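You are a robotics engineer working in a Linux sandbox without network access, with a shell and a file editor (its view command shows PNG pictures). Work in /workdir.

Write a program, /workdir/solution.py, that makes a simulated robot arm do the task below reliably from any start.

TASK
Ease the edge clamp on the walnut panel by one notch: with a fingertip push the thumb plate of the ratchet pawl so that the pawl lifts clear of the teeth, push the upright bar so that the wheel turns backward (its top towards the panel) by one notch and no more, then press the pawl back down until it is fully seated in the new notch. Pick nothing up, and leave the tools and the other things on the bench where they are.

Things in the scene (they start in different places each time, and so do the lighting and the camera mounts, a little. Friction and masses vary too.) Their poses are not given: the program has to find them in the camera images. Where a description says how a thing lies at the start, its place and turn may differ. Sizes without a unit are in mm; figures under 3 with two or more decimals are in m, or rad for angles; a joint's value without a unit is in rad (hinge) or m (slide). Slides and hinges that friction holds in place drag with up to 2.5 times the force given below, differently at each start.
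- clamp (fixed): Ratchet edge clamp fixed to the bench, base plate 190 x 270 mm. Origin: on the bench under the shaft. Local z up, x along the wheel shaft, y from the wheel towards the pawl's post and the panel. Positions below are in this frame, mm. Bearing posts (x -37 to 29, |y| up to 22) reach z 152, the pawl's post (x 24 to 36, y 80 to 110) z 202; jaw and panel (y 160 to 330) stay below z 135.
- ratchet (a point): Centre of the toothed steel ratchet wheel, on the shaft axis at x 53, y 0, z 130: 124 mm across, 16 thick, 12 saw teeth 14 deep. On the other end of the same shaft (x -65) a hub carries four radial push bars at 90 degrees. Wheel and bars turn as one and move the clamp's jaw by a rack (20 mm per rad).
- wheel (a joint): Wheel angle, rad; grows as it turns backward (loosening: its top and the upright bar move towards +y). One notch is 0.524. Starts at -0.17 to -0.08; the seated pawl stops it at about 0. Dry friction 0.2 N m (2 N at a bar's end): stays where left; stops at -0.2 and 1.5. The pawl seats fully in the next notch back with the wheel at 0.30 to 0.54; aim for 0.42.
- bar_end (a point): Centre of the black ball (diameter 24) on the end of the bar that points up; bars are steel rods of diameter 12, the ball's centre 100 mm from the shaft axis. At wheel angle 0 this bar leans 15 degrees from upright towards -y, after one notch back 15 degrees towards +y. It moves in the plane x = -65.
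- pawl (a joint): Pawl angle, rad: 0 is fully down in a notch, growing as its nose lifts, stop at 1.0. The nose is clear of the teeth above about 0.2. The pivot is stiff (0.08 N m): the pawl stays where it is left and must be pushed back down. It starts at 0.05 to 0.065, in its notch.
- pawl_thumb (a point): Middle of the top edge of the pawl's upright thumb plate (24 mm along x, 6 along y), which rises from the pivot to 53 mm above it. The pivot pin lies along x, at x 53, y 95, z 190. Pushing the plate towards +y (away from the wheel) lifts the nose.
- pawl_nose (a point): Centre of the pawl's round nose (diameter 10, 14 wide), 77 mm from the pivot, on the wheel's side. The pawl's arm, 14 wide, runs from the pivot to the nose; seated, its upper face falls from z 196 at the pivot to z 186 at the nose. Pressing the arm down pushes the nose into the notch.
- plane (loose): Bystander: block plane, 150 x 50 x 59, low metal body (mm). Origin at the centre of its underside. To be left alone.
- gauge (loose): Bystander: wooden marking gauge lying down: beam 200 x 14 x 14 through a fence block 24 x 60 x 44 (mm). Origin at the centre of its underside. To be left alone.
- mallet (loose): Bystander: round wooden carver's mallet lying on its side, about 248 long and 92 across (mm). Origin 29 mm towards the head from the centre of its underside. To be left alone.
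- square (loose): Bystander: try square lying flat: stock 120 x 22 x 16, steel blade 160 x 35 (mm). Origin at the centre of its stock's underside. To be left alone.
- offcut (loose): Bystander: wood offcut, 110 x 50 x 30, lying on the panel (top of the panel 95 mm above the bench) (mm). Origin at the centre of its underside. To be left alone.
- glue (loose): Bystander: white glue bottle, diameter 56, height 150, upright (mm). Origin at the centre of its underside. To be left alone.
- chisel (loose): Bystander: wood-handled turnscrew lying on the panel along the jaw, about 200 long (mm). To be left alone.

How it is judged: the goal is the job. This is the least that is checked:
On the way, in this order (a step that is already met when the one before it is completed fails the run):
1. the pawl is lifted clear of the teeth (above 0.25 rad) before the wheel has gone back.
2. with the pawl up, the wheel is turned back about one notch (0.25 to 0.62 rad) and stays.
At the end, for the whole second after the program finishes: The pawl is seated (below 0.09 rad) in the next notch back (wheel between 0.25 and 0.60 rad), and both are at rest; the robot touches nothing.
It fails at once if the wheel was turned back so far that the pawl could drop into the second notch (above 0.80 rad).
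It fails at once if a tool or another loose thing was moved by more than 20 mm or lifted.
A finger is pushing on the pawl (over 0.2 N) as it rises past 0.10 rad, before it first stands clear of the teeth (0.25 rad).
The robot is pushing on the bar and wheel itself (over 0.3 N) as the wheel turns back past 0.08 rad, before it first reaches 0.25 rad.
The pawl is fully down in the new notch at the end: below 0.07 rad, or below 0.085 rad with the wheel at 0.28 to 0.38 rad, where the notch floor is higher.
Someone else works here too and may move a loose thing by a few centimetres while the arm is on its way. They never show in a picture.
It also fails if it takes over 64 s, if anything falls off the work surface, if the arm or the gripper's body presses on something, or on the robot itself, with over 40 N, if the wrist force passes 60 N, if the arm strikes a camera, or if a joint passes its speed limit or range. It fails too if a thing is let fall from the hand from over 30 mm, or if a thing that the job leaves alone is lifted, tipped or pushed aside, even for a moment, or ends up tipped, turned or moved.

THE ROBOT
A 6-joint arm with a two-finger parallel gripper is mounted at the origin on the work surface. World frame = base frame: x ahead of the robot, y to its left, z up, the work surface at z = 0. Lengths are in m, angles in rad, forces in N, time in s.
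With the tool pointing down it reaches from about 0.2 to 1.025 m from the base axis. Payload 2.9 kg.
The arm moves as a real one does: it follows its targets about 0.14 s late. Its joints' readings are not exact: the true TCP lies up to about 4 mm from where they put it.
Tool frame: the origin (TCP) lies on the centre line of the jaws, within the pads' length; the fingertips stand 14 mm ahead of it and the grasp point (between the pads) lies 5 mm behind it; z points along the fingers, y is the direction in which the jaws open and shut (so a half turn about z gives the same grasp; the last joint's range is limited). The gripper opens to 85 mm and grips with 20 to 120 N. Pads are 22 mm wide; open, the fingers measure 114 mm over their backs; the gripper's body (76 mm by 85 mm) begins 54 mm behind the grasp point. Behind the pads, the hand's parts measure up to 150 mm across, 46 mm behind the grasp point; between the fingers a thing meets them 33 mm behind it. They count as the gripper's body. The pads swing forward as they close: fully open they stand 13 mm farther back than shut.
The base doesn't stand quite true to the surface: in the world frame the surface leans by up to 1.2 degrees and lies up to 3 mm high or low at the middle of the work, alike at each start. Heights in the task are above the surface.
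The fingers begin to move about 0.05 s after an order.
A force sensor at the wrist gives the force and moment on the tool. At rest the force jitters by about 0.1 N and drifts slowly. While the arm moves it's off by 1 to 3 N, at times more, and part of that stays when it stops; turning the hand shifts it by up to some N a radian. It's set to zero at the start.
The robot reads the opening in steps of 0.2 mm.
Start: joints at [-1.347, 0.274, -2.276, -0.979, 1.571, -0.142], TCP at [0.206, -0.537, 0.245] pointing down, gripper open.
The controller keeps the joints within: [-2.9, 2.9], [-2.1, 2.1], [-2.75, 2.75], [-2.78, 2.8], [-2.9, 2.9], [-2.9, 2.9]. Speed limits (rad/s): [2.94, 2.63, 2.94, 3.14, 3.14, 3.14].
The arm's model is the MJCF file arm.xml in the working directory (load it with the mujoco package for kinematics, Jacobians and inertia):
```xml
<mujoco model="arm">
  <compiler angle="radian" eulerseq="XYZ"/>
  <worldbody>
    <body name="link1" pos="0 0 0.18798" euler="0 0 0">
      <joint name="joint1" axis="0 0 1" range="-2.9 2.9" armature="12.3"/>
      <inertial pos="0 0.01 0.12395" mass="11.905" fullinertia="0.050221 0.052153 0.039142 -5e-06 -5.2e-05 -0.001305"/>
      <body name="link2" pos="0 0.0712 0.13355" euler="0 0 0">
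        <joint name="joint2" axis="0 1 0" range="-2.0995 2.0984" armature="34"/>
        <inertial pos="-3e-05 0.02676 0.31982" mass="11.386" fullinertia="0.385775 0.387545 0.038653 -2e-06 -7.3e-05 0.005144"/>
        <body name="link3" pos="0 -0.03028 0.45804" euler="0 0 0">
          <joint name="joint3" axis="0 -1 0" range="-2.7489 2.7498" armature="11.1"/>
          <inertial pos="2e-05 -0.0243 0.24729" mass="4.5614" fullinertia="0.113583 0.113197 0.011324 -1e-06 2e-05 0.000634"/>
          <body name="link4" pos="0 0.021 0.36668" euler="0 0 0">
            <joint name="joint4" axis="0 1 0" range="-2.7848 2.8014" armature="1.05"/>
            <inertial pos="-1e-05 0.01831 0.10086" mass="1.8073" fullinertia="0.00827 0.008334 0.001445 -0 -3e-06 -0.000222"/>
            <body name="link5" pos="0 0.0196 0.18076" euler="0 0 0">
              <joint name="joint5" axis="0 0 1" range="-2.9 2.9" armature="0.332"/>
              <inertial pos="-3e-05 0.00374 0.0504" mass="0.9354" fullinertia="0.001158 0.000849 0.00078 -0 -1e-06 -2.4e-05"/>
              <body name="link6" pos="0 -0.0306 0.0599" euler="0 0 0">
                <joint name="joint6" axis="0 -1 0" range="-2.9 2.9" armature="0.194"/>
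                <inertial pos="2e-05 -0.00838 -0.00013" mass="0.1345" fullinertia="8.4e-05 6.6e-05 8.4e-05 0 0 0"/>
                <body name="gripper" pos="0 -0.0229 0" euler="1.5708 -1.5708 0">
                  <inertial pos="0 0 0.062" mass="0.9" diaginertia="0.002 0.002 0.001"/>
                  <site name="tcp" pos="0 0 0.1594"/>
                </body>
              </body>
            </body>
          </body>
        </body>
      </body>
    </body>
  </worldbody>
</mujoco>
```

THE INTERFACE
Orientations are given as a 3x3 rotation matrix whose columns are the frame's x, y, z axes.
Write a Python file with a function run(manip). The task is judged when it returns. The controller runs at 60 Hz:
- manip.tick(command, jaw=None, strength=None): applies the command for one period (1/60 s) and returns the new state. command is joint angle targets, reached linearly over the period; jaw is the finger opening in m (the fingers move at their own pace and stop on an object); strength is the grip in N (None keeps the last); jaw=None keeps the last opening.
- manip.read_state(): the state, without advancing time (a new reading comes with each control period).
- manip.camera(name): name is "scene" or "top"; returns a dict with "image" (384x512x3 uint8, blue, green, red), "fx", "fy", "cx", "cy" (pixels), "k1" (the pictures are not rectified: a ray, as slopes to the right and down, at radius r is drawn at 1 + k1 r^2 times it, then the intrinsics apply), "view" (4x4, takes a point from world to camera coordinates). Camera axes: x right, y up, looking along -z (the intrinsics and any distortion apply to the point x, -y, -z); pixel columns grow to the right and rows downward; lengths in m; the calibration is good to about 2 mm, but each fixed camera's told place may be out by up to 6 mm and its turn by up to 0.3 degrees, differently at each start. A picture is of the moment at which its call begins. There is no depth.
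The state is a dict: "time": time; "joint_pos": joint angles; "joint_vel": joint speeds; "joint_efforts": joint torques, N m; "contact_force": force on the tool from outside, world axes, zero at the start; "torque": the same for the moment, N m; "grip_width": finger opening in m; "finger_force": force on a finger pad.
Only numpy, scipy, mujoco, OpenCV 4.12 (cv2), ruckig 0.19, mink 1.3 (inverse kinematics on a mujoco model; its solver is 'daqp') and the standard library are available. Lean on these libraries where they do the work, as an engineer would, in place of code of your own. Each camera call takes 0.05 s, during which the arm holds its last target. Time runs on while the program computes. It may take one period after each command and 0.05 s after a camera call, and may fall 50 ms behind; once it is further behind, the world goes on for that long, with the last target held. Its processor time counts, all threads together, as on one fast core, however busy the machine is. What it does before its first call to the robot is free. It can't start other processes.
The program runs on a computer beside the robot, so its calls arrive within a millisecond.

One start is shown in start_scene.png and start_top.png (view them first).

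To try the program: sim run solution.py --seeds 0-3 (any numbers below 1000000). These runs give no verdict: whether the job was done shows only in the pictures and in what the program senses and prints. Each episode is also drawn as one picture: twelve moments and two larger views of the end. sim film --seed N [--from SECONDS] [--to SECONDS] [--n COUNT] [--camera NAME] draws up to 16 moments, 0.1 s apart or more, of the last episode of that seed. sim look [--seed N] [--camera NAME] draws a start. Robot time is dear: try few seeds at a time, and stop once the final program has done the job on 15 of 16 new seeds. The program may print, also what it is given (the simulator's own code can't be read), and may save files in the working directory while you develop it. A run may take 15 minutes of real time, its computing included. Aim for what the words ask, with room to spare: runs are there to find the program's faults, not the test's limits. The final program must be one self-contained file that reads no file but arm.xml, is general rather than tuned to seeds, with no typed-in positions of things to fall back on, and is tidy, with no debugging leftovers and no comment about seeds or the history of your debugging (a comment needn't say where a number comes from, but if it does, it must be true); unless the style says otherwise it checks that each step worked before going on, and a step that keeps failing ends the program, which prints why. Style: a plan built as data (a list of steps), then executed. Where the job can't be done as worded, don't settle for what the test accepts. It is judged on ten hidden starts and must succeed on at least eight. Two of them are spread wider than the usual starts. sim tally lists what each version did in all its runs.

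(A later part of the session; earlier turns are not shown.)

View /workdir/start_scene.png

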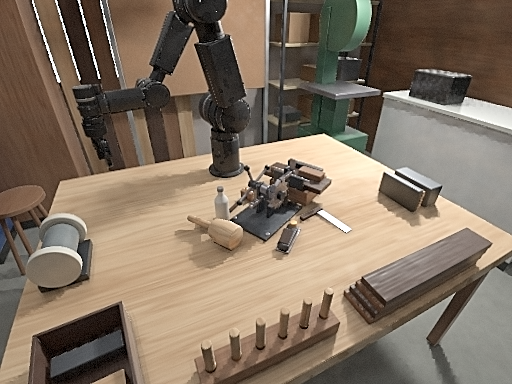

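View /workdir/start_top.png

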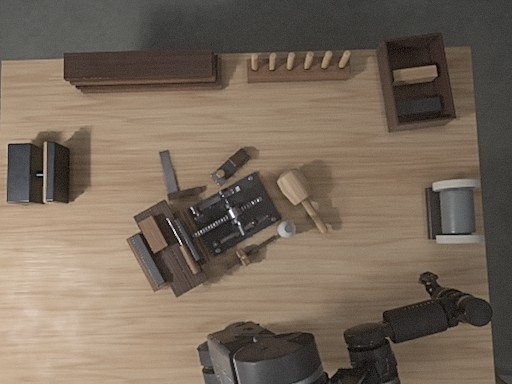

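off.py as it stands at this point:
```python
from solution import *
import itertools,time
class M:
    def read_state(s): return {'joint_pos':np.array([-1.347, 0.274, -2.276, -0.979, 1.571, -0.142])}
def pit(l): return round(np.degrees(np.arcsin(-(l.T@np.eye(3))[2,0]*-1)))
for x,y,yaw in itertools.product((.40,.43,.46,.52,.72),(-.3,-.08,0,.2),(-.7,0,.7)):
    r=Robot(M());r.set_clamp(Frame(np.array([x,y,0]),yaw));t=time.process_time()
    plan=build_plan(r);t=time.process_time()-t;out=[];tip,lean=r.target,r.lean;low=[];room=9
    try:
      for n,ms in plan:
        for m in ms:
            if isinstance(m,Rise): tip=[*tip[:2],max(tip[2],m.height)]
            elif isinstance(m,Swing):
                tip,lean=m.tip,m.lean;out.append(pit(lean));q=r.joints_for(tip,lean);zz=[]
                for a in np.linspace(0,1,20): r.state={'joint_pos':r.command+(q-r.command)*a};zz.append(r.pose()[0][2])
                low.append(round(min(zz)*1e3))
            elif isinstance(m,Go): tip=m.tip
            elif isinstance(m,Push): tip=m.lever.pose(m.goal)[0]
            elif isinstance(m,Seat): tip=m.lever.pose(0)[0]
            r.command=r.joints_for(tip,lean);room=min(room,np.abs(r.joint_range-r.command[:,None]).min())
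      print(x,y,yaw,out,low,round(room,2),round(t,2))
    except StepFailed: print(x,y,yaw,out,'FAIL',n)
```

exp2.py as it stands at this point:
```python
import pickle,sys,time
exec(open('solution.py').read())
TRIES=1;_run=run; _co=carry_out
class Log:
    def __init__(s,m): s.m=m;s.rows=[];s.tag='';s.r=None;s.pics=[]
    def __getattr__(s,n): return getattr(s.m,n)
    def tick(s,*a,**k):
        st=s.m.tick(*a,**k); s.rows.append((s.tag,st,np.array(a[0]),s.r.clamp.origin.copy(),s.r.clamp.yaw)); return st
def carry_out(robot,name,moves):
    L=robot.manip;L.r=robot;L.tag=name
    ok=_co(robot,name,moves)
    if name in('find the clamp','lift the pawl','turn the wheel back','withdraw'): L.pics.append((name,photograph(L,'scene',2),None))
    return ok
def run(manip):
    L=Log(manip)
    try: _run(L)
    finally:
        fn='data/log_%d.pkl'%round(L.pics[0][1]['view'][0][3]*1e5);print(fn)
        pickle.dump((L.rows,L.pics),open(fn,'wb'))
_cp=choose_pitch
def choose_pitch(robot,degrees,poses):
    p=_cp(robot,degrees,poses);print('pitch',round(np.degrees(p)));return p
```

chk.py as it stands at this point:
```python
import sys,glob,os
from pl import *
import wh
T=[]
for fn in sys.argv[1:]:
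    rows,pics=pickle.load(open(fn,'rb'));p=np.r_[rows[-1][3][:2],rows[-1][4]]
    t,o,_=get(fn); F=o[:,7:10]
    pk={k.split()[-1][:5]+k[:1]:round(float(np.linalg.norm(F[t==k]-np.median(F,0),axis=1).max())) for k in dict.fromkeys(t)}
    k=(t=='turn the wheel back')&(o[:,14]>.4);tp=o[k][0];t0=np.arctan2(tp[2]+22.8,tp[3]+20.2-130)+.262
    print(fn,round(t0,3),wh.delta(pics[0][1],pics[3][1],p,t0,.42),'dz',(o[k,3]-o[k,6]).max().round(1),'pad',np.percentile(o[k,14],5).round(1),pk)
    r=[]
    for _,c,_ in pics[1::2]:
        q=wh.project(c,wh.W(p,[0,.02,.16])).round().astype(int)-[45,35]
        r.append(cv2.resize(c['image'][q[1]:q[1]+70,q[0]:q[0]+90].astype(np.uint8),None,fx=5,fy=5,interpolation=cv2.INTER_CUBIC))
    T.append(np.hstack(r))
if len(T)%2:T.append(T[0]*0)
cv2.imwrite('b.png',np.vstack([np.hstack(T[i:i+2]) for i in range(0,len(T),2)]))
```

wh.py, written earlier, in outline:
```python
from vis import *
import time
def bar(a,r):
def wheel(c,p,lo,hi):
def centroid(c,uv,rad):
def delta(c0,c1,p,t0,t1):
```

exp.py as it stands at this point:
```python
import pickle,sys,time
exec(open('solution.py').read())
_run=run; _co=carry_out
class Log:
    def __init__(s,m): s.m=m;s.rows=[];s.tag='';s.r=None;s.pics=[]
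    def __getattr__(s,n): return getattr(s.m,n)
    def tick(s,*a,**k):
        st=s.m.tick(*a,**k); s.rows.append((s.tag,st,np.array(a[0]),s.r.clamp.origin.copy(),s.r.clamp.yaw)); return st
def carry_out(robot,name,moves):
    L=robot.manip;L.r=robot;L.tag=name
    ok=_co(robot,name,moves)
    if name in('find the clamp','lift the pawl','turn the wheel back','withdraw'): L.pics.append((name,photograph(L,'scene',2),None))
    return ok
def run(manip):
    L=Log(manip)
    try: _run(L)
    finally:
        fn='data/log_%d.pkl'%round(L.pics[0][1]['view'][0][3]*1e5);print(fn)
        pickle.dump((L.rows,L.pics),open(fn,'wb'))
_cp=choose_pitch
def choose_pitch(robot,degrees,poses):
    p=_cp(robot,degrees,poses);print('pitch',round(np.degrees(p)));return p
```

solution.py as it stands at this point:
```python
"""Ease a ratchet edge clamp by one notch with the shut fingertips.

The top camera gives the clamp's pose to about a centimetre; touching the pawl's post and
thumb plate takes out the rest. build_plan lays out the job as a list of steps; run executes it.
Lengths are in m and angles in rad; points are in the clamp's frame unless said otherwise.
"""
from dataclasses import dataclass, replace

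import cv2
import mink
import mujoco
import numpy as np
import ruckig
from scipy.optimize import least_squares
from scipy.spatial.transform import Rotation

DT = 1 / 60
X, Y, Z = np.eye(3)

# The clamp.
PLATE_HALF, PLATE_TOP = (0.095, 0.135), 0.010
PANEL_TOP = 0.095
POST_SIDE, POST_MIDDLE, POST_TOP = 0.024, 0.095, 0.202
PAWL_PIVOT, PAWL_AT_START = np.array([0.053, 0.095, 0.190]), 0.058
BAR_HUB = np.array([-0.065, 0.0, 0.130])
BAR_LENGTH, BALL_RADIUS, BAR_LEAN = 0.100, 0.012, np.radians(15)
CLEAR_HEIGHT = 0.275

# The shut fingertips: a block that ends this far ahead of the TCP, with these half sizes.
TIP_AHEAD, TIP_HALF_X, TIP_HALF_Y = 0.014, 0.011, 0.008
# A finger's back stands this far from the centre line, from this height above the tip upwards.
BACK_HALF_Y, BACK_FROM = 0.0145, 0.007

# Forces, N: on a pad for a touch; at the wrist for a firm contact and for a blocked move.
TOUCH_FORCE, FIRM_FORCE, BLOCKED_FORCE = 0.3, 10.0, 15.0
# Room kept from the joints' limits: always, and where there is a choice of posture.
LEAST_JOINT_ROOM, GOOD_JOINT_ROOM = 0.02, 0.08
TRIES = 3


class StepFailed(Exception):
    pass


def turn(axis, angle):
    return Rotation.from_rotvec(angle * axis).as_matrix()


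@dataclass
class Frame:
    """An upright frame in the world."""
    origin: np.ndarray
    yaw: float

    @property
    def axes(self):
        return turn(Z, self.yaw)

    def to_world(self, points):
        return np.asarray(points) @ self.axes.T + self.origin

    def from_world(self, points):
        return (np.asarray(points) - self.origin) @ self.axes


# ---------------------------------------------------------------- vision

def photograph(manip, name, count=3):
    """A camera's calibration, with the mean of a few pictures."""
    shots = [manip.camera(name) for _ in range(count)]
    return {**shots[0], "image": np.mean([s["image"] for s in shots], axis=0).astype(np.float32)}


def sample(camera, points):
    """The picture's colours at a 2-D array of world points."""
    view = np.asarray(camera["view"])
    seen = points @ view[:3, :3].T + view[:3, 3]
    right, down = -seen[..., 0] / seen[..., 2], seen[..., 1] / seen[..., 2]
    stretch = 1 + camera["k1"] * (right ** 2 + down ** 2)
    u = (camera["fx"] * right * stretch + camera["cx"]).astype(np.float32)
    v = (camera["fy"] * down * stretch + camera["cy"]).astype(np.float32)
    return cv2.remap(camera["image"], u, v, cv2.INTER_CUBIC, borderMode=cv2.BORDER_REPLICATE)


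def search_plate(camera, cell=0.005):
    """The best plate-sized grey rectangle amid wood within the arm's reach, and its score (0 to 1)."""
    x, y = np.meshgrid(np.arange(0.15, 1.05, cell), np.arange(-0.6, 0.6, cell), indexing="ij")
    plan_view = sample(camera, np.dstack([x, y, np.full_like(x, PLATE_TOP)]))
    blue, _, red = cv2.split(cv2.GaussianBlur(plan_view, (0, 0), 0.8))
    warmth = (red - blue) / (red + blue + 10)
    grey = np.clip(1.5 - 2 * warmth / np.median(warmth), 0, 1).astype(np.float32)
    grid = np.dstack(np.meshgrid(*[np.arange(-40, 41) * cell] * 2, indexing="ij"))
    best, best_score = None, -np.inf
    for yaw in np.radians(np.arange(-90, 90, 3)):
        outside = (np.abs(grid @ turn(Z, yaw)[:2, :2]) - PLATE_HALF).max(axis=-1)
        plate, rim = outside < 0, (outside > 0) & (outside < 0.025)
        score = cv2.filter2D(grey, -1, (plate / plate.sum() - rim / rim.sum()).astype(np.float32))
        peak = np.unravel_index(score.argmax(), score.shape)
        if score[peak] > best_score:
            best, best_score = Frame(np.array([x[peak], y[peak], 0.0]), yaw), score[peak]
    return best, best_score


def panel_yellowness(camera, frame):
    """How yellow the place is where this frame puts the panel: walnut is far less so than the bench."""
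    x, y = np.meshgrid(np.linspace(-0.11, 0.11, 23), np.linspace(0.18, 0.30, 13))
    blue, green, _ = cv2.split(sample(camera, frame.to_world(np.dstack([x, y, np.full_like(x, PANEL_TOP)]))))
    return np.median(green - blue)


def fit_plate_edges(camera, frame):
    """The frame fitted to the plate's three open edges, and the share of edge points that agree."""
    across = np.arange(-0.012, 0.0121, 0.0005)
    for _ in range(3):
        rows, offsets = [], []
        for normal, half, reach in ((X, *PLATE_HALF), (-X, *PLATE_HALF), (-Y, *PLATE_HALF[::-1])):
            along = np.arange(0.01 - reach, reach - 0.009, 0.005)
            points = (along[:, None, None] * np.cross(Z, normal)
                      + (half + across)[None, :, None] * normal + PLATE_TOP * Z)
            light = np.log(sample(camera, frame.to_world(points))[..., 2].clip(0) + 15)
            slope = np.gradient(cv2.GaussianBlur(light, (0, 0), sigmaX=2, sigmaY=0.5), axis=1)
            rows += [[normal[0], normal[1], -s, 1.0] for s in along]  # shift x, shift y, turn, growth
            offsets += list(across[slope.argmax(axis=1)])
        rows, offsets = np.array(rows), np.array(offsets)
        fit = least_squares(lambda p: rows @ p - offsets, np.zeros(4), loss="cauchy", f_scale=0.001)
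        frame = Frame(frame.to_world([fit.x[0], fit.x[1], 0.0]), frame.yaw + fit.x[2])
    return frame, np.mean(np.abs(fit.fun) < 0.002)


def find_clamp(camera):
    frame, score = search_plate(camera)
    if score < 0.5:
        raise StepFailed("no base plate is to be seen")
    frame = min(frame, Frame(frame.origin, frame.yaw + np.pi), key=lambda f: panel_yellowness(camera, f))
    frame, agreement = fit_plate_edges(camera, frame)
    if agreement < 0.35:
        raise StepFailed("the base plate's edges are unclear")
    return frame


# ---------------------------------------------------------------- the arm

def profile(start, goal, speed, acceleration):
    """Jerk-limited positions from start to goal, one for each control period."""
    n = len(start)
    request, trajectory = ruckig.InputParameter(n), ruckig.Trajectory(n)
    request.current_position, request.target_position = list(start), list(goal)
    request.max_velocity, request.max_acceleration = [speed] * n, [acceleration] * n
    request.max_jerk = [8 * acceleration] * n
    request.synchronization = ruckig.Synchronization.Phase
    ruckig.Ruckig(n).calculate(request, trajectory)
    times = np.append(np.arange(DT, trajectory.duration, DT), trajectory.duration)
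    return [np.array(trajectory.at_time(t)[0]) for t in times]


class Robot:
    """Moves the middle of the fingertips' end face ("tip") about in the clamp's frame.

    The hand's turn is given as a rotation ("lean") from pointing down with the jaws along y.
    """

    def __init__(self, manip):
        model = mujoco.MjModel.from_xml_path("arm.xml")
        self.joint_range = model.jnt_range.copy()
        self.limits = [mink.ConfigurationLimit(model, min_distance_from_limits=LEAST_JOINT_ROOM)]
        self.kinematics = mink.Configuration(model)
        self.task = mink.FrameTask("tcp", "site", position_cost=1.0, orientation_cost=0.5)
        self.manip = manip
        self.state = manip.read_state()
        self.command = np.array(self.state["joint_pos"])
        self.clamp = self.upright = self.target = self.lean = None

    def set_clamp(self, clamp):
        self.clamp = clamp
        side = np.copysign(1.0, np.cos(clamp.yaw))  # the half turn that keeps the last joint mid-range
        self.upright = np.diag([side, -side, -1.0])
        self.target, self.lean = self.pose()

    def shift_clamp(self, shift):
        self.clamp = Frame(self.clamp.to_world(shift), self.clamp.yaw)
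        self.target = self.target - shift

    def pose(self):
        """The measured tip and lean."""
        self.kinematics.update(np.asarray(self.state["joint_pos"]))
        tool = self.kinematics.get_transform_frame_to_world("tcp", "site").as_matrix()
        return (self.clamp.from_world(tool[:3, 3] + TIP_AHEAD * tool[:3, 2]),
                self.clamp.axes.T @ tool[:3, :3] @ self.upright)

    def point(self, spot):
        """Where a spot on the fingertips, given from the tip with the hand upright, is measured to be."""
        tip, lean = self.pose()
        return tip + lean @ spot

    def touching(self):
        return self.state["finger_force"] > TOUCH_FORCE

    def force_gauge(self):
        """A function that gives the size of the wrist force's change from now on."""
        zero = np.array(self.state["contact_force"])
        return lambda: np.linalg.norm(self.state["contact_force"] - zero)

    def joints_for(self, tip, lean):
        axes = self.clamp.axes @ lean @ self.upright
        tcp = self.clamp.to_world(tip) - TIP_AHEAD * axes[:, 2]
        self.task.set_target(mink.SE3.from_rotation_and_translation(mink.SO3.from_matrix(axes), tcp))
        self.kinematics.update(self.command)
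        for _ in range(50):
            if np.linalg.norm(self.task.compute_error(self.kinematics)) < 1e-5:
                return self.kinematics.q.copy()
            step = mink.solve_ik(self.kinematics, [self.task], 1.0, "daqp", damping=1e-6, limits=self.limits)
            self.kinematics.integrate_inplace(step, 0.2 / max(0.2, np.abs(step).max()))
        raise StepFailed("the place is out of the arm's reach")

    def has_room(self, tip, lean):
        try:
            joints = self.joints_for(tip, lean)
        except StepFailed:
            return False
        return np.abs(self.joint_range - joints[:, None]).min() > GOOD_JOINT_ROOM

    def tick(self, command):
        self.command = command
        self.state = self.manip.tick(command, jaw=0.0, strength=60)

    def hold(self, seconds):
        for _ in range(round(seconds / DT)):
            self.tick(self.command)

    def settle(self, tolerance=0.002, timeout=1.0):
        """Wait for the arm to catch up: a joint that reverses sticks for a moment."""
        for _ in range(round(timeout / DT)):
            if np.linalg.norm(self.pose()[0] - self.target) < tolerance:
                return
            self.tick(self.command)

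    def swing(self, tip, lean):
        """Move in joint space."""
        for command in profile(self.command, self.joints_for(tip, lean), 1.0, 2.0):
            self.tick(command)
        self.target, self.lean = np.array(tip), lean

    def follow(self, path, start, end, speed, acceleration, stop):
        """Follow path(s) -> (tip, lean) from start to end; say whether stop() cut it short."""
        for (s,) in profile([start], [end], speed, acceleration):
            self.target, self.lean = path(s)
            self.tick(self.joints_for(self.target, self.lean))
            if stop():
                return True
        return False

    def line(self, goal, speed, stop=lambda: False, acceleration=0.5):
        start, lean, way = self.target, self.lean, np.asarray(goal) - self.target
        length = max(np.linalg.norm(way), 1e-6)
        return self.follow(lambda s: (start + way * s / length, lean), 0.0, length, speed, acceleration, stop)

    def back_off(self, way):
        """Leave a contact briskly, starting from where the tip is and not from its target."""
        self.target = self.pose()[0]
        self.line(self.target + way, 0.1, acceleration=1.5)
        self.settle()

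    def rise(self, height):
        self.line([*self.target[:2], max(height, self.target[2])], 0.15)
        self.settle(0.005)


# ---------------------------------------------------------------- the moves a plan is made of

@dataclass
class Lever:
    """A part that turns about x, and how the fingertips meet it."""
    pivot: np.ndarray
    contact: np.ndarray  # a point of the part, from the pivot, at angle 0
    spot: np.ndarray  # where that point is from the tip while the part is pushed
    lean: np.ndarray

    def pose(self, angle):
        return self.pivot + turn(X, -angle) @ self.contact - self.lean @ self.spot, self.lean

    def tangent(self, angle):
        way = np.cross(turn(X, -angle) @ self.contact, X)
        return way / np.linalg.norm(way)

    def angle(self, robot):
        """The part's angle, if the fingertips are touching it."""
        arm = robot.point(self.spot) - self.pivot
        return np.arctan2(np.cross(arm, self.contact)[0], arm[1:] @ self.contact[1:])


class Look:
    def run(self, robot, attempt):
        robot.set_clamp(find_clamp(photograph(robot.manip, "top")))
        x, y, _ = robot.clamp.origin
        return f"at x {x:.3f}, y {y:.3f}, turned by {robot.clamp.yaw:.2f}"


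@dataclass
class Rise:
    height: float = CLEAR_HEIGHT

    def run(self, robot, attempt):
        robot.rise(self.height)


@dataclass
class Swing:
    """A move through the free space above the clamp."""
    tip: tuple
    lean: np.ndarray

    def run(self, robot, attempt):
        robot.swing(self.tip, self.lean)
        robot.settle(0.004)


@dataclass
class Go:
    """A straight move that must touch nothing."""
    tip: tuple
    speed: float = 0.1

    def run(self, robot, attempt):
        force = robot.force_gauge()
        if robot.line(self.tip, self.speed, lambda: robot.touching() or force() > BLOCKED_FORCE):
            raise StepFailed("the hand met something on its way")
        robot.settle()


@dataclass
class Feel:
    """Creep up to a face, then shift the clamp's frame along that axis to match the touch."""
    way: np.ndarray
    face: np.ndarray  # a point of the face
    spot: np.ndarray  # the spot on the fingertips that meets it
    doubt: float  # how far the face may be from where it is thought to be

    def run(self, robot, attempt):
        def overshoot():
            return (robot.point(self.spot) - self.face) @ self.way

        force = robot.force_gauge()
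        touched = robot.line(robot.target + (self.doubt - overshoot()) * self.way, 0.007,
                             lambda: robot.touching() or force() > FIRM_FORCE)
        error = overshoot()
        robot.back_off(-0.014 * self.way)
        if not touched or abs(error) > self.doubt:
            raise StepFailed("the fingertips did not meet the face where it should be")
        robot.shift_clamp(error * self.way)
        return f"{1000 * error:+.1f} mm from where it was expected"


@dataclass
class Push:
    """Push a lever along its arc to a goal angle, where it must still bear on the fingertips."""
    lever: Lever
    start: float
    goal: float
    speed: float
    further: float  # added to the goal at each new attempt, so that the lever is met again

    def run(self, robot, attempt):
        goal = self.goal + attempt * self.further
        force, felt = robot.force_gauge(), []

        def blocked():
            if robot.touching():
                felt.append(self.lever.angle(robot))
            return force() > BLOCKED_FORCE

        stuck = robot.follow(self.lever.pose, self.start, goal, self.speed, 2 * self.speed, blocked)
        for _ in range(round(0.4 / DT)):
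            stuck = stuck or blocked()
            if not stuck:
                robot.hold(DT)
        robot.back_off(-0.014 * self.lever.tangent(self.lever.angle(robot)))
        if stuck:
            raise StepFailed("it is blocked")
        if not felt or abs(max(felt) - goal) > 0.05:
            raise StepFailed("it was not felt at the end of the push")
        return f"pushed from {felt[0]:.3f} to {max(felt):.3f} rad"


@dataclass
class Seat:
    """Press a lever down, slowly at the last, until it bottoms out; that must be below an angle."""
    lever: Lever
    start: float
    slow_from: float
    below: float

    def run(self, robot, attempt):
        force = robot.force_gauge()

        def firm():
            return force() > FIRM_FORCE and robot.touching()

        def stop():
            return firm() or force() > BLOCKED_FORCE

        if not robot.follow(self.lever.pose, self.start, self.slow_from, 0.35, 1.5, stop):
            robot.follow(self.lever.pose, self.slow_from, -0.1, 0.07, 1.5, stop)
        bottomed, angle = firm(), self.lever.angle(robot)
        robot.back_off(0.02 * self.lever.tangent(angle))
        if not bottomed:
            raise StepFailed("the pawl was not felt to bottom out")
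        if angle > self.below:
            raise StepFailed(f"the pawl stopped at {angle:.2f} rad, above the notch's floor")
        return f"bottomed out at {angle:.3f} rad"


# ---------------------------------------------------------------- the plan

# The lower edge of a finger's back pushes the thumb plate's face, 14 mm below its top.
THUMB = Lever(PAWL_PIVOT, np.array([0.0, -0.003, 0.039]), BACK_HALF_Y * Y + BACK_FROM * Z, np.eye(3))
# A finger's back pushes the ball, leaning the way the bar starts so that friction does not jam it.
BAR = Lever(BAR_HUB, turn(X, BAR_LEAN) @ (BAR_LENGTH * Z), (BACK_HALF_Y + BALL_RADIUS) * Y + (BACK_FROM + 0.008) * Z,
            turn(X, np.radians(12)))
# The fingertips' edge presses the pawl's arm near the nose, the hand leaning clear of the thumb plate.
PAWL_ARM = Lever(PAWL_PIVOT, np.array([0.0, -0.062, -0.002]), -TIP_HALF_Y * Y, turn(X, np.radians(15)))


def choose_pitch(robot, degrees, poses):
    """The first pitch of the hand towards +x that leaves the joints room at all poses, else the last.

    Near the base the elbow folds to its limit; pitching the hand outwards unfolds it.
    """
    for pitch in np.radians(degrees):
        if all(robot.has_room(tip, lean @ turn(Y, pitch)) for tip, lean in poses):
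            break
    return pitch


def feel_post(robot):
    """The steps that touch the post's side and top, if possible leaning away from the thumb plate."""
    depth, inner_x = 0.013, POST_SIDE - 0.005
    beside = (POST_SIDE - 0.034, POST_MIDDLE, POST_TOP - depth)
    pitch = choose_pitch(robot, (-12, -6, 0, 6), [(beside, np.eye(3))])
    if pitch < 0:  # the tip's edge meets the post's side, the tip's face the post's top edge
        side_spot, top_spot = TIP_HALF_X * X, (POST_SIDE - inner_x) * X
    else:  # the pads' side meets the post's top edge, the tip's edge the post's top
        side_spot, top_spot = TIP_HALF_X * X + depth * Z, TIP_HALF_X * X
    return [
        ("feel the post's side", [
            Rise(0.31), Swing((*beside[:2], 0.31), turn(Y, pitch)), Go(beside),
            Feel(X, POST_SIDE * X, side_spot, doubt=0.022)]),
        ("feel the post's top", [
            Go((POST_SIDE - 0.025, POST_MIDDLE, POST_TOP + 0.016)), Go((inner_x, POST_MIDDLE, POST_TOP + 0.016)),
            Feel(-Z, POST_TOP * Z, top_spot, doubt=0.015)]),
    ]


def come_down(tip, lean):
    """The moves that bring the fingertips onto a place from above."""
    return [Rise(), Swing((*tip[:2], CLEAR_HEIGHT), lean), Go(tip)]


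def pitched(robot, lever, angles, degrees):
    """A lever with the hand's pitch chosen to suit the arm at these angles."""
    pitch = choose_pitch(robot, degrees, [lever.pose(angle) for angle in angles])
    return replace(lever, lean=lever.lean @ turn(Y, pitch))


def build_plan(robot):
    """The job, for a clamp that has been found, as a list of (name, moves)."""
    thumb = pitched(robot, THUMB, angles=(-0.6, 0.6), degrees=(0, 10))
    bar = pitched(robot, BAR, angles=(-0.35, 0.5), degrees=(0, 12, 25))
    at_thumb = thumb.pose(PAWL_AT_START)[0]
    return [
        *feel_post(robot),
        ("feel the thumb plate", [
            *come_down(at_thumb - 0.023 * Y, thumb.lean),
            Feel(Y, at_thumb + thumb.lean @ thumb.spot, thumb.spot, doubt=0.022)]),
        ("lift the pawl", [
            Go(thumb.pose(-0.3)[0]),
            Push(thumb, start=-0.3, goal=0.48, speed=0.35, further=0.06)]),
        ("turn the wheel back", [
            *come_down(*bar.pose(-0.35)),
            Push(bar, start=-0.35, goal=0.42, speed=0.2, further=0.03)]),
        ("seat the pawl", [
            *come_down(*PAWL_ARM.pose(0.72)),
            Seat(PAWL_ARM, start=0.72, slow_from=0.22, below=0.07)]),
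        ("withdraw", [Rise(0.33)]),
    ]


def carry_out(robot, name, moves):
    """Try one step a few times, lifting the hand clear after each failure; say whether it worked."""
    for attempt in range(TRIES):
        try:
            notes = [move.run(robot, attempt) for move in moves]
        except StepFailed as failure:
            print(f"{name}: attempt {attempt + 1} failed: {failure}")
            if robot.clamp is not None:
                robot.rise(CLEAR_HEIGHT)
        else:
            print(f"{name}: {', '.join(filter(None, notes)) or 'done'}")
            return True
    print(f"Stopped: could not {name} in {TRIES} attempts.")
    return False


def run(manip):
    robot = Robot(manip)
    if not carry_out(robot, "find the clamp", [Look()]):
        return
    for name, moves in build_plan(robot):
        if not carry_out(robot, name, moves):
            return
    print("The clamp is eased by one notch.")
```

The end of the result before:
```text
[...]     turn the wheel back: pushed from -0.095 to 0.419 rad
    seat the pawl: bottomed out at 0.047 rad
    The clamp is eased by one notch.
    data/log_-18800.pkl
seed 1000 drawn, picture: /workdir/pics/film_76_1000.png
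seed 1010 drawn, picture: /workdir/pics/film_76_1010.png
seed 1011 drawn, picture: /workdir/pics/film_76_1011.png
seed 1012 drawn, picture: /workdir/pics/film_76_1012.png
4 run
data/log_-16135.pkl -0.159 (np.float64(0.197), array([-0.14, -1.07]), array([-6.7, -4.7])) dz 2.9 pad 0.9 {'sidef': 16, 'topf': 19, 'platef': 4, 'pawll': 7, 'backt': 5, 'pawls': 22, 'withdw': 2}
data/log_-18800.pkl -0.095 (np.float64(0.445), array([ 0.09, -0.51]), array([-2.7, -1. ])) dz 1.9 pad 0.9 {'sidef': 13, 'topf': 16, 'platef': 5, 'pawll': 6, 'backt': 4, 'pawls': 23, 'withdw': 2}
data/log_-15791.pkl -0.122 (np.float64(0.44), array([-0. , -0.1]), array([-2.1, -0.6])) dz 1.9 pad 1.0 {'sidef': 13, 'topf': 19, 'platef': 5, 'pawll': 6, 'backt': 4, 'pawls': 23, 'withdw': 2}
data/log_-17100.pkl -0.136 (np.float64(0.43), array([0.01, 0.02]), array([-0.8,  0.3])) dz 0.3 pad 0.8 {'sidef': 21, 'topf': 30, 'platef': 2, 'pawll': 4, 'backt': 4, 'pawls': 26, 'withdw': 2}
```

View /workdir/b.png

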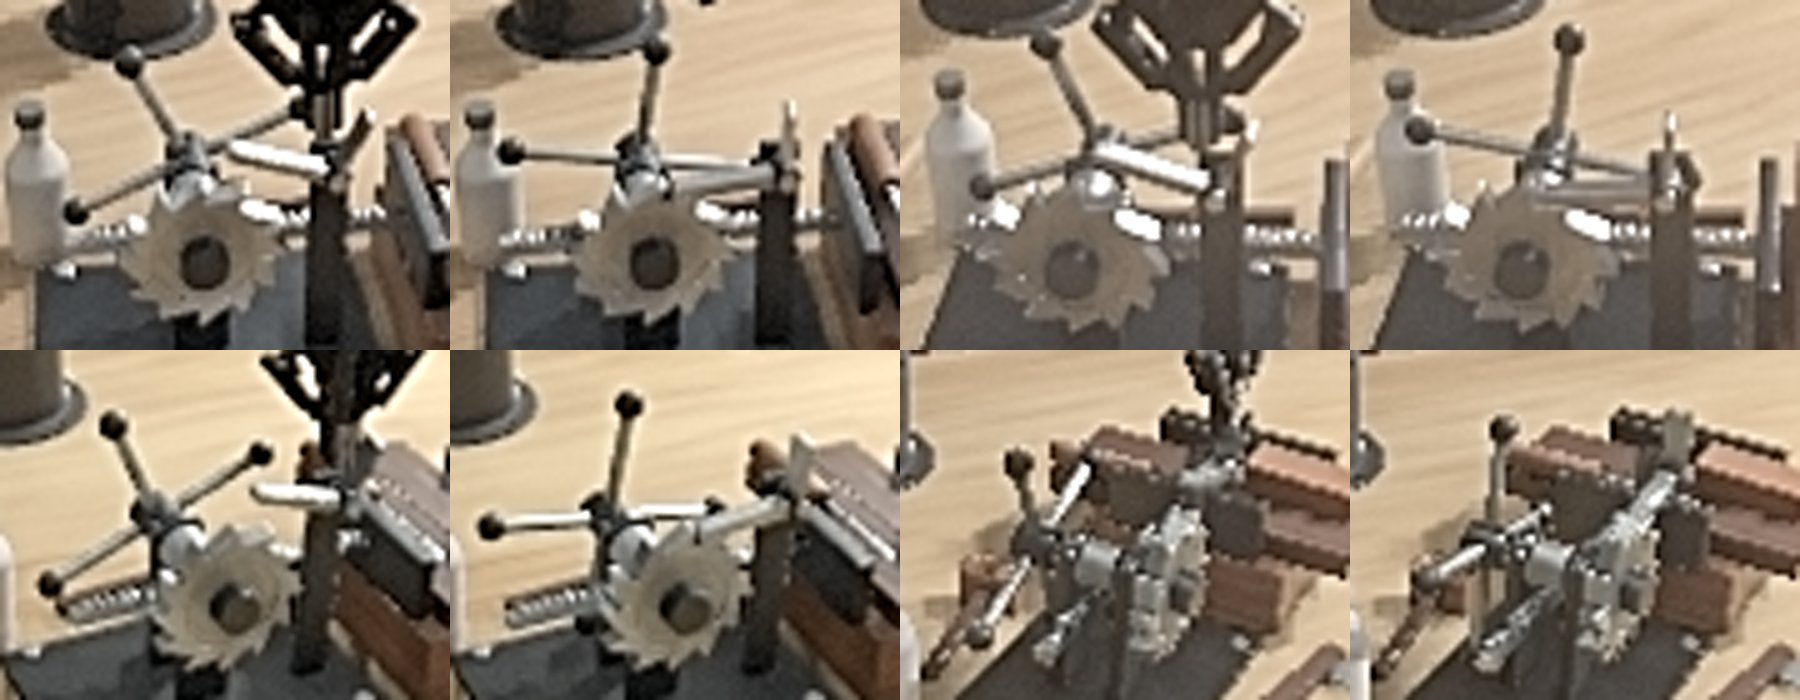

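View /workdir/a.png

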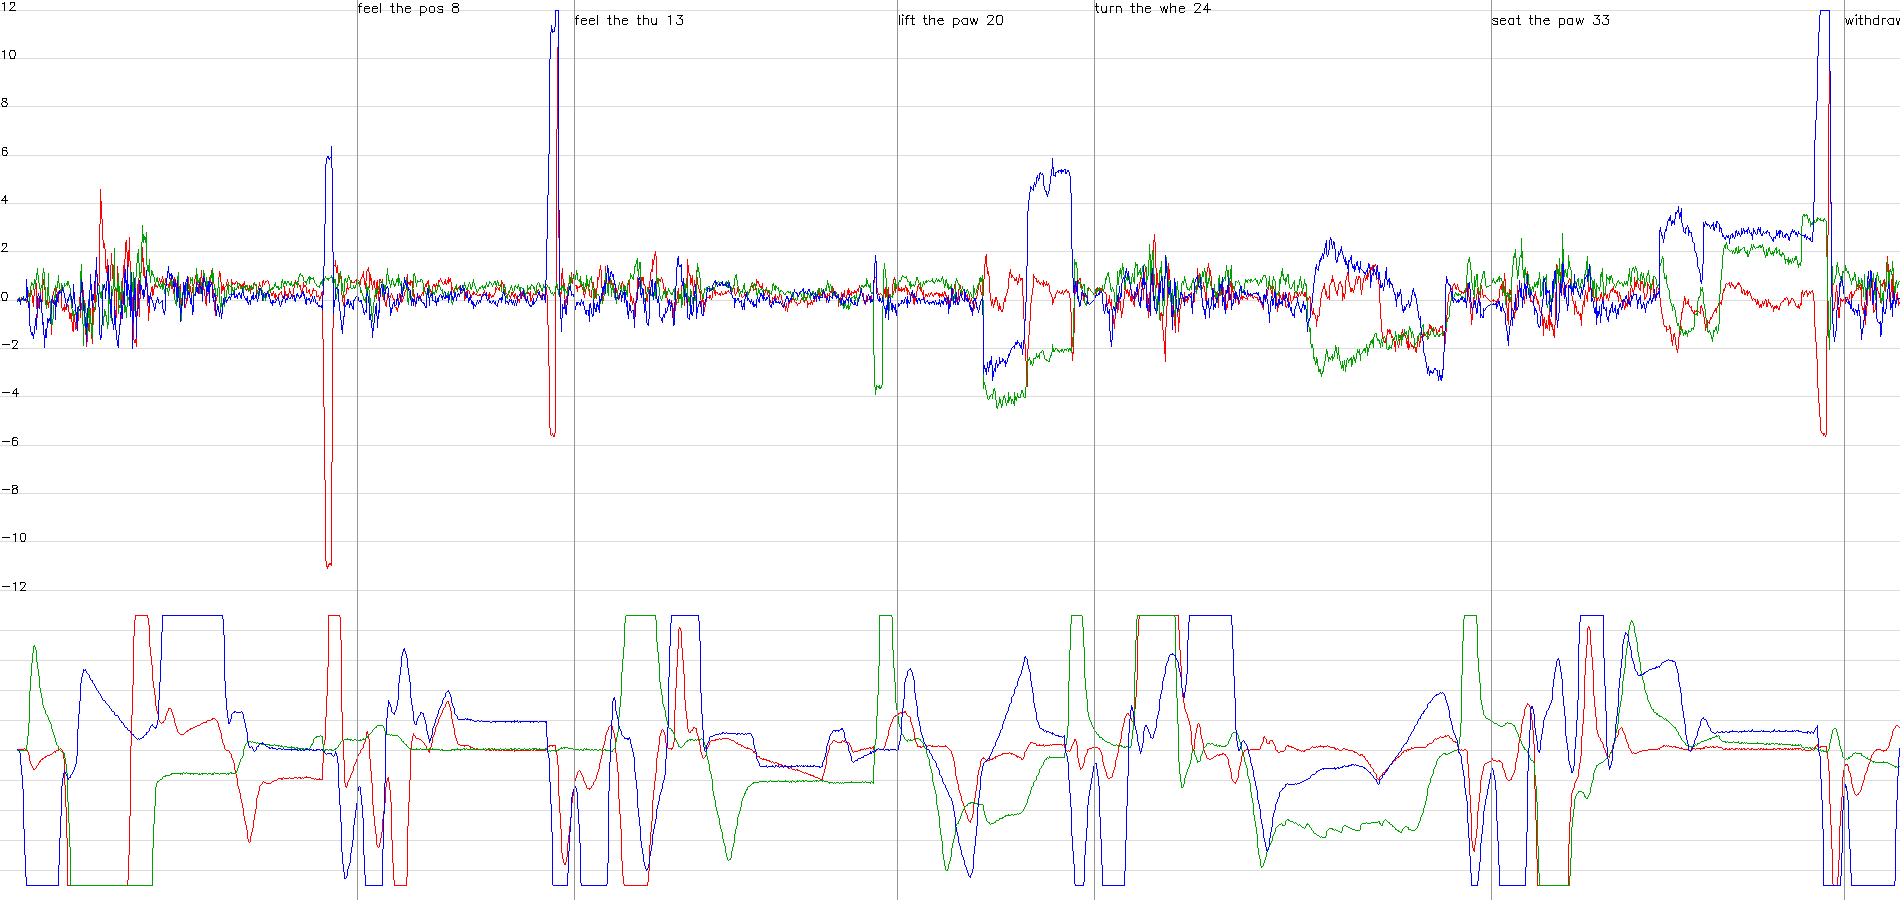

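```bash
cd /workdir; python off.py | grep FAIL; sed 's/p=_cp(robot,degrees,poses)/p=_cp(robot,degrees[-1:],poses)/' exp.py > exp2.py
fmt(){ grep -v -e drawn -e withdraw | sed -e 's/ from where it was expected//; s/peaks (.*limit)://; s/printed://; s/feel the post.s//; s/of it while the program computed//' | tr -s ' \n' ' ' | sed 's/seed /\nseed /g'; echo; }
rm data/log*; sim run exp2.py --seeds 34 | fmt; python chk.py data/log*; sim run solution.py --seeds 2000-2007 | fmt
```

```text
0.4 -0.3 0.7 [6] FAIL feel the post's side
0.4 -0.08 0.7 [6] FAIL feel the post's side
0.4 0 0.7 [6] FAIL feel the post's side
0.4 0.2 -0.7 [-12, 0, 25] FAIL turn the wheel back
0.43 -0.08 0.7 [6] FAIL feel the post's side
0.43 0 0.7 [6] FAIL feel the post's side
0.43 0.2 -0.7 [-12, 0, 25] FAIL turn the wheel back

seed 34: ran (45.13 s, 0.09 s ) {'wrist_N': 28.58, 'joint_speed': 0.34} find the clamp: at x 0.461, y 0.010, turned by 0.48 pitch 10 pitch 25 pitch 6 side: +5.2 mm top: +2.2 mm feel the thumb plate: +6.4 mm lift the pawl: pushed from 0.067 to 0.466 rad turn the wheel back: pushed from -0.103 to 0.424 rad seat the pawl: bottomed out at 0.037 rad The clamp is eased by one notch. data/log_-18534.pkl 1 run 
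data/log_-18534.pkl -0.101 (np.float64(0.478), array([-0.05, -0.18]), array([-1.7,  0. ])) dz 0.2 pad 0.9 {'sidef': 18, 'topf': 31, 'platef': 3, 'pawll': 4, 'backt': 5, 'pawls': 25, 'withdw': 2}

seed 2000: ran (43.2 s, 0.1 s ) {'wrist_N': 27.64, 'joint_speed': 0.34} find the clamp: at x 0.493, y 0.038, turned by 0.42 side: -0.8 mm top: +2.6 mm feel the thumb plate: +1.6 mm lift the pawl: pushed from 0.067 to 0.475 rad turn the wheel back: pushed from -0.123 to 0.420 rad seat the pawl: bottomed out at 0.034 rad The clamp is eased by one notch. 
seed 2001: ran (43.41 s, 0.12 s ) {'wrist_N': 21.04, 'joint_speed': 0.34} find the clamp: at x 0.632, y -0.048, turned by 0.43 side: -0.7 mm top: +2.2 mm feel the thumb plate: -1.4 mm lift the pawl: pushed from 0.058 to 0.477 rad turn the wheel back: pushed from -0.073 to 0.420 rad seat the pawl: bottomed out at 0.032 rad The clamp is eased by one notch. 
seed 2002: ran (42.36 s, 0.12 s ) {'wrist_N': 23.15, 'joint_speed': 0.34} find the clamp: at x 0.482, y -0.084, turned by -0.02 side: -0.2 mm top: +0.9 mm feel the thumb plate: -3.8 mm lift the pawl: pushed from 0.056 to 0.465 rad turn the wheel back: pushed from -0.076 to 0.419 rad seat the pawl: bottomed out at 0.045 rad The clamp is eased by one notch. 
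seed 2003: ran (44.17 s, 0.17 s ) {'wrist_N': 20.62, 'joint_speed': 0.34} find the clamp: at x 0.531, y -0.011, turned by 0.18 side: +2.9 mm top: +2.4 mm feel the thumb plate: -1.9 mm lift the pawl: pushed from 0.068 to 0.478 rad turn the wheel back: pushed from -0.149 to 0.420 rad seat the pawl: bottomed out at 0.034 rad The clamp is eased by one notch. 
seed 2004: ran (44.08 s, 0.09 s ) {'wrist_N': 21.07, 'joint_speed': 0.34} find the clamp: at x 0.542, y 0.005, turned by 0.47 side: +1.9 mm top: +2.3 mm feel the thumb plate: -0.1 mm lift the pawl: pushed from 0.062 to 0.463 rad turn the wheel back: pushed from -0.103 to 0.420 rad seat the pawl: bottomed out at 0.030 rad The clamp is eased by one notch. 
seed 2005: ran (42.71 s, 0.09 s ) {'wrist_N': 22.97, 'joint_speed': 0.34} find the clamp: at x 0.511, y -0.127, turned by 0.07 side: +0.3 mm top: +0.4 mm feel the thumb plate: +0.6 mm lift the pawl: pushed from 0.062 to 0.475 rad turn the wheel back: pushed from -0.146 to 0.420 rad seat the pawl: bottomed out at 0.041 rad The clamp is eased by one notch. 
seed 2006: ran (42.49 s, 0.07 s ) {'wrist_N': 21.5, 'joint_speed': 0.34} find the clamp: at x 0.528, y -0.125, turned by -0.10 side: -9.5 mm top: +0.5 mm feel the thumb plate: +3.3 mm lift the pawl: pushed from 0.063 to 0.464 rad turn the wheel back: pushed from -0.100 to 0.419 rad seat the pawl: bottomed out at 0.038 rad The clamp is eased by one notch. 
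seed 2007: ran (42.43 s, 0.12 s ) {'wrist_N': 29.28, 'joint_speed': 0.34} find the clamp: at x 0.490, y -0.129, turned by 0.30 side: -0.4 mm top: +0.0 mm feel the thumb plate: +1.1 mm lift the pawl: pushed from 0.067 to 0.462 rad turn the wheel back: pushed from -0.096 to 0.420 rad seat the pawl: bottomed out at 0.037 rad The clamp is eased by one notch. 8 run
```

```bash
cd /workdir; fmt(){ grep -v -e drawn -e withdraw | sed -e 's/ from where it was expected//; s/peaks (.*limit)://; s/printed://; s/feel the post.s//; s/of it while the program computed//' | tr -s ' \n' ' ' | sed 's/seed /\nseed /g'; echo; }
sim run solution.py --seeds 2008-2015 | fmt; python -c "
import cv2,glob,numpy as np
A=[]
for s in range(2000,2016):
    im=cv2.imread(glob.glob(f'pics/film_*_{s}.png')[0])
    a=cv2.resize(im[835:1005,790:1010],None,fx=2.2,fy=2.2,interpolation=cv2.INTER_CUBIC);cv2.putText(a,str(s),(5,20),0,.7,(0,255,255),2);A.append(a)
cv2.imwrite('a.png',np.vstack([np.hstack(A[i:i+4]) for i in range(0,16,4)]))
from wh import *
rows,pics=pickle.load(open('data/log_-18534.pkl','rb'));p=np.r_[rows[-1][3][:2],rows[-1][4]];c=pics[3][1]
f=lambda t:project(c,W(p,bar(t-.262+np.array([-1,0])*np.pi/2,.1)))
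m=np.array([centroid(c,u+[-1,0],3.) for u in f(.42)]);print('two-ball fit, seed 34',least_squares(lambda x:(f(x[0])+x[1:]-m).ravel(),[.42,0,0]).x)
"; sim tally solution.py | tail -1; python -m pyflakes solution.py 2>/dev/null; awk 'length>120' solution.py; sed -n '1,40p' solution.py
```

View /workdir/a.png

```text

seed 2008: ran (46.02 s, 0.12 s ) {'wrist_N': 19.58, 'joint_speed': 0.34} find the clamp: at x 0.495, y 0.063, turned by -0.09 side: +2.8 mm top: +3.4 mm feel the thumb plate: +5.4 mm lift the pawl: pushed from 0.066 to 0.484 rad turn the wheel back: pushed from -0.147 to 0.419 rad seat the pawl: bottomed out at 0.042 rad The clamp is eased by one notch. 
seed 2009: ran (43.85 s, 0.18 s ) {'wrist_N': 19.95, 'joint_speed': 0.34} find the clamp: at x 0.542, y 0.015, turned by -0.03 side: +4.0 mm top: +3.1 mm feel the thumb plate: -4.4 mm lift the pawl: pushed from 0.064 to 0.478 rad turn the wheel back: pushed from -0.159 to 0.421 rad seat the pawl: bottomed out at 0.039 rad The clamp is eased by one notch. 
seed 2010: ran (45.25 s, 0.1 s ) {'wrist_N': 18.36, 'joint_speed': 0.34} find the clamp: at x 0.566, y -0.114, turned by -0.70 side: +5.5 mm top: +1.1 mm feel the thumb plate: +4.4 mm lift the pawl: pushed from 0.068 to 0.479 rad turn the wheel back: pushed from -0.164 to 0.420 rad seat the pawl: bottomed out at 0.045 rad The clamp is eased by one notch. 
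seed 2011: ran (43.58 s, 0.1 s ) {'wrist_N': 19.94, 'joint_speed': 0.34} find the clamp: at x 0.543, y -0.188, turned by -0.27 side: -4.2 mm top: -0.2 mm feel the thumb plate: +8.0 mm lift the pawl: pushed from 0.058 to 0.479 rad turn the wheel back: pushed from -0.074 to 0.416 rad seat the pawl: bottomed out at 0.041 rad The clamp is eased by one notch. 
seed 2012: ran (44.99 s, 0.16 s ) {'wrist_N': 20.68, 'joint_speed': 0.34} find the clamp: at x 0.489, y -0.238, turned by -0.59 side: -1.9 mm top: -1.5 mm feel the thumb plate: +10.9 mm lift the pawl: pushed from 0.062 to 0.482 rad turn the wheel back: pushed from -0.106 to 0.420 rad seat the pawl: bottomed out at 0.044 rad The clamp is eased by one notch. 
seed 2013: ran (44.19 s, 0.12 s ) {'wrist_N': 22.45, 'joint_speed': 0.34} find the clamp: at x 0.515, y -0.103, turned by 0.35 side: +4.3 mm top: +0.6 mm feel the thumb plate: +5.4 mm lift the pawl: pushed from 0.062 to 0.464 rad turn the wheel back: pushed from -0.122 to 0.420 rad seat the pawl: bottomed out at 0.031 rad The clamp is eased by one notch. 
seed 2014: ran (46.32 s, 0.08 s ) {'wrist_N': 19.25, 'joint_speed': 0.34} find the clamp: at x 0.581, y 0.075, turned by 0.40 side: +11.4 mm top: +4.1 mm feel the thumb plate: +3.7 mm lift the pawl: pushed from 0.061 to 0.474 rad turn the wheel back: pushed from -0.050 to 0.420 rad seat the pawl: bottomed out at 0.042 rad The clamp is eased by one notch. 
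seed 2015: ran (43.33 s, 0.11 s ) {'wrist_N': 20.85, 'joint_speed': 0.34} find the clamp: at x 0.652, y -0.143, turned by 0.48 side: -1.6 mm top: +0.8 mm feel the thumb plate: +2.1 mm lift the pawl: pushed from 0.068 to 0.478 rad turn the wheel back: pushed from -0.113 to 0.420 rad seat the pawl: bottomed out at 0.029 rad The clamp is eased by one notch. 8 run 
two-ball fit, seed 34 [ 0.46181079 -1.48104656  0.20022573]
version 11, solution.py as it stands: 16 runs, on seeds 2000-2015; peak wrist force 29 N, highest fall 0 mm, largest shift of a thing to be left alone 0 mm
"""Ease a ratchet edge clamp by one notch with the shut fingertips.

The top camera gives the clamp's pose to about a centimetre; touching the pawl's post and
thumb plate takes out the rest. build_plan lays out the job as a list of steps; run executes it.
Lengths are in m and angles in rad; points are in the clamp's frame unless said otherwise.
"""
from dataclasses import dataclass, replace

import cv2
import mink
import mujoco
import numpy as np
import ruckig
from scipy.optimize import least_squares
from scipy.spatial.transform import Rotation

DT = 1 / 60
X, Y, Z = np.eye(3)

# The clamp.
PLATE_HALF, PLATE_TOP = (0.095, 0.135), 0.010
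PANEL_TOP = 0.095
POST_SIDE, POST_MIDDLE, POST_TOP = 0.024, 0.095, 0.202
PAWL_PIVOT, PAWL_AT_START = np.array([0.053, 0.095, 0.190]), 0.058
BAR_HUB = np.array([-0.065, 0.0, 0.130])
BAR_LENGTH, BALL_RADIUS, BAR_LEAN = 0.100, 0.012, np.radians(15)
CLEAR_HEIGHT = 0.275

# The shut fingertips: a block that ends this far ahead of the TCP, with these half sizes.
TIP_AHEAD, TIP_HALF_X, TIP_HALF_Y = 0.014, 0.011, 0.008
# A finger's back stands this far from the centre line, from this height above the tip upwards.
BACK_HALF_Y, BACK_FROM = 0.0145, 0.007

# Forces, N: on a pad for a touch; at the wrist for a firm contact and for a blocked move.
TOUCH_FORCE, FIRM_FORCE, BLOCKED_FORCE = 0.3, 10.0, 15.0
# Room kept from the joints' limits: always, and where there is a choice of posture.
LEAST_JOINT_ROOM, GOOD_JOINT_ROOM = 0.02, 0.08
TRIES = 3
```

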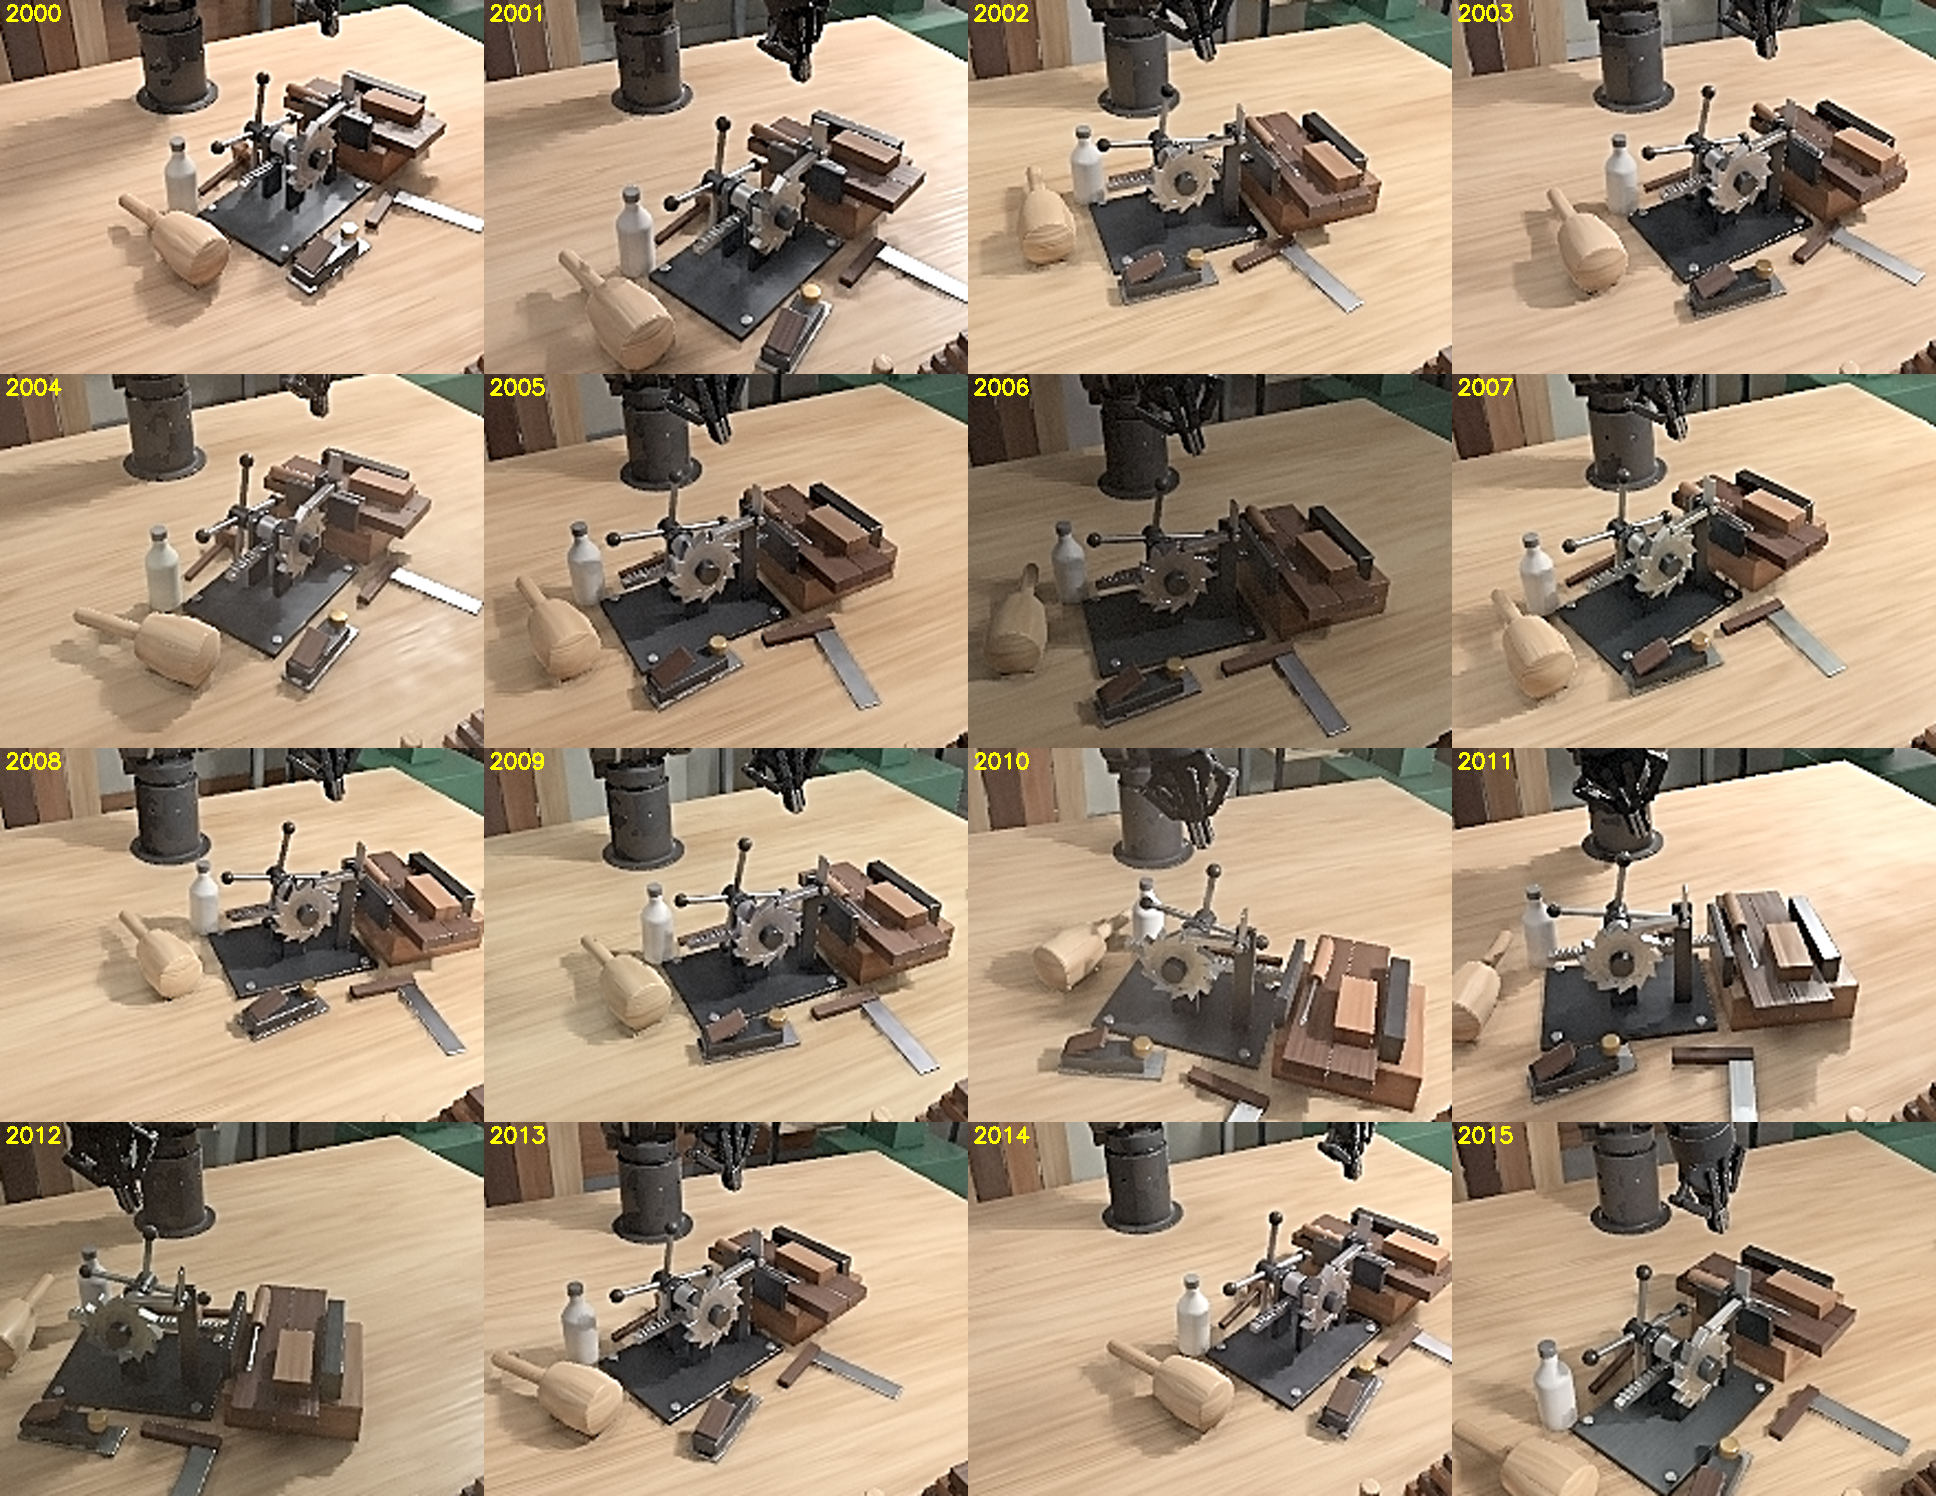

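```bash
cd /workdir; rm -rf data __pycache__ a.png b.png top_m.png scene_m.png poses.npy r1.txt r2.txt cap.py cap2.py chk.py exp.py exp2.py m0.py m1.py map.py off.py ov.py pj.py pl.py vis.py wh.py; ls; sim tally solution.py | tail -1
```

```text
arm.xml
pics
solution.py
start_scene.png
start_top.png
version 11, solution.py as it stands: 16 runs, on seeds 2000-2015; peak wrist force 29 N, highest fall 0 mm, largest shift of a thing to be left alone 0 mm
```

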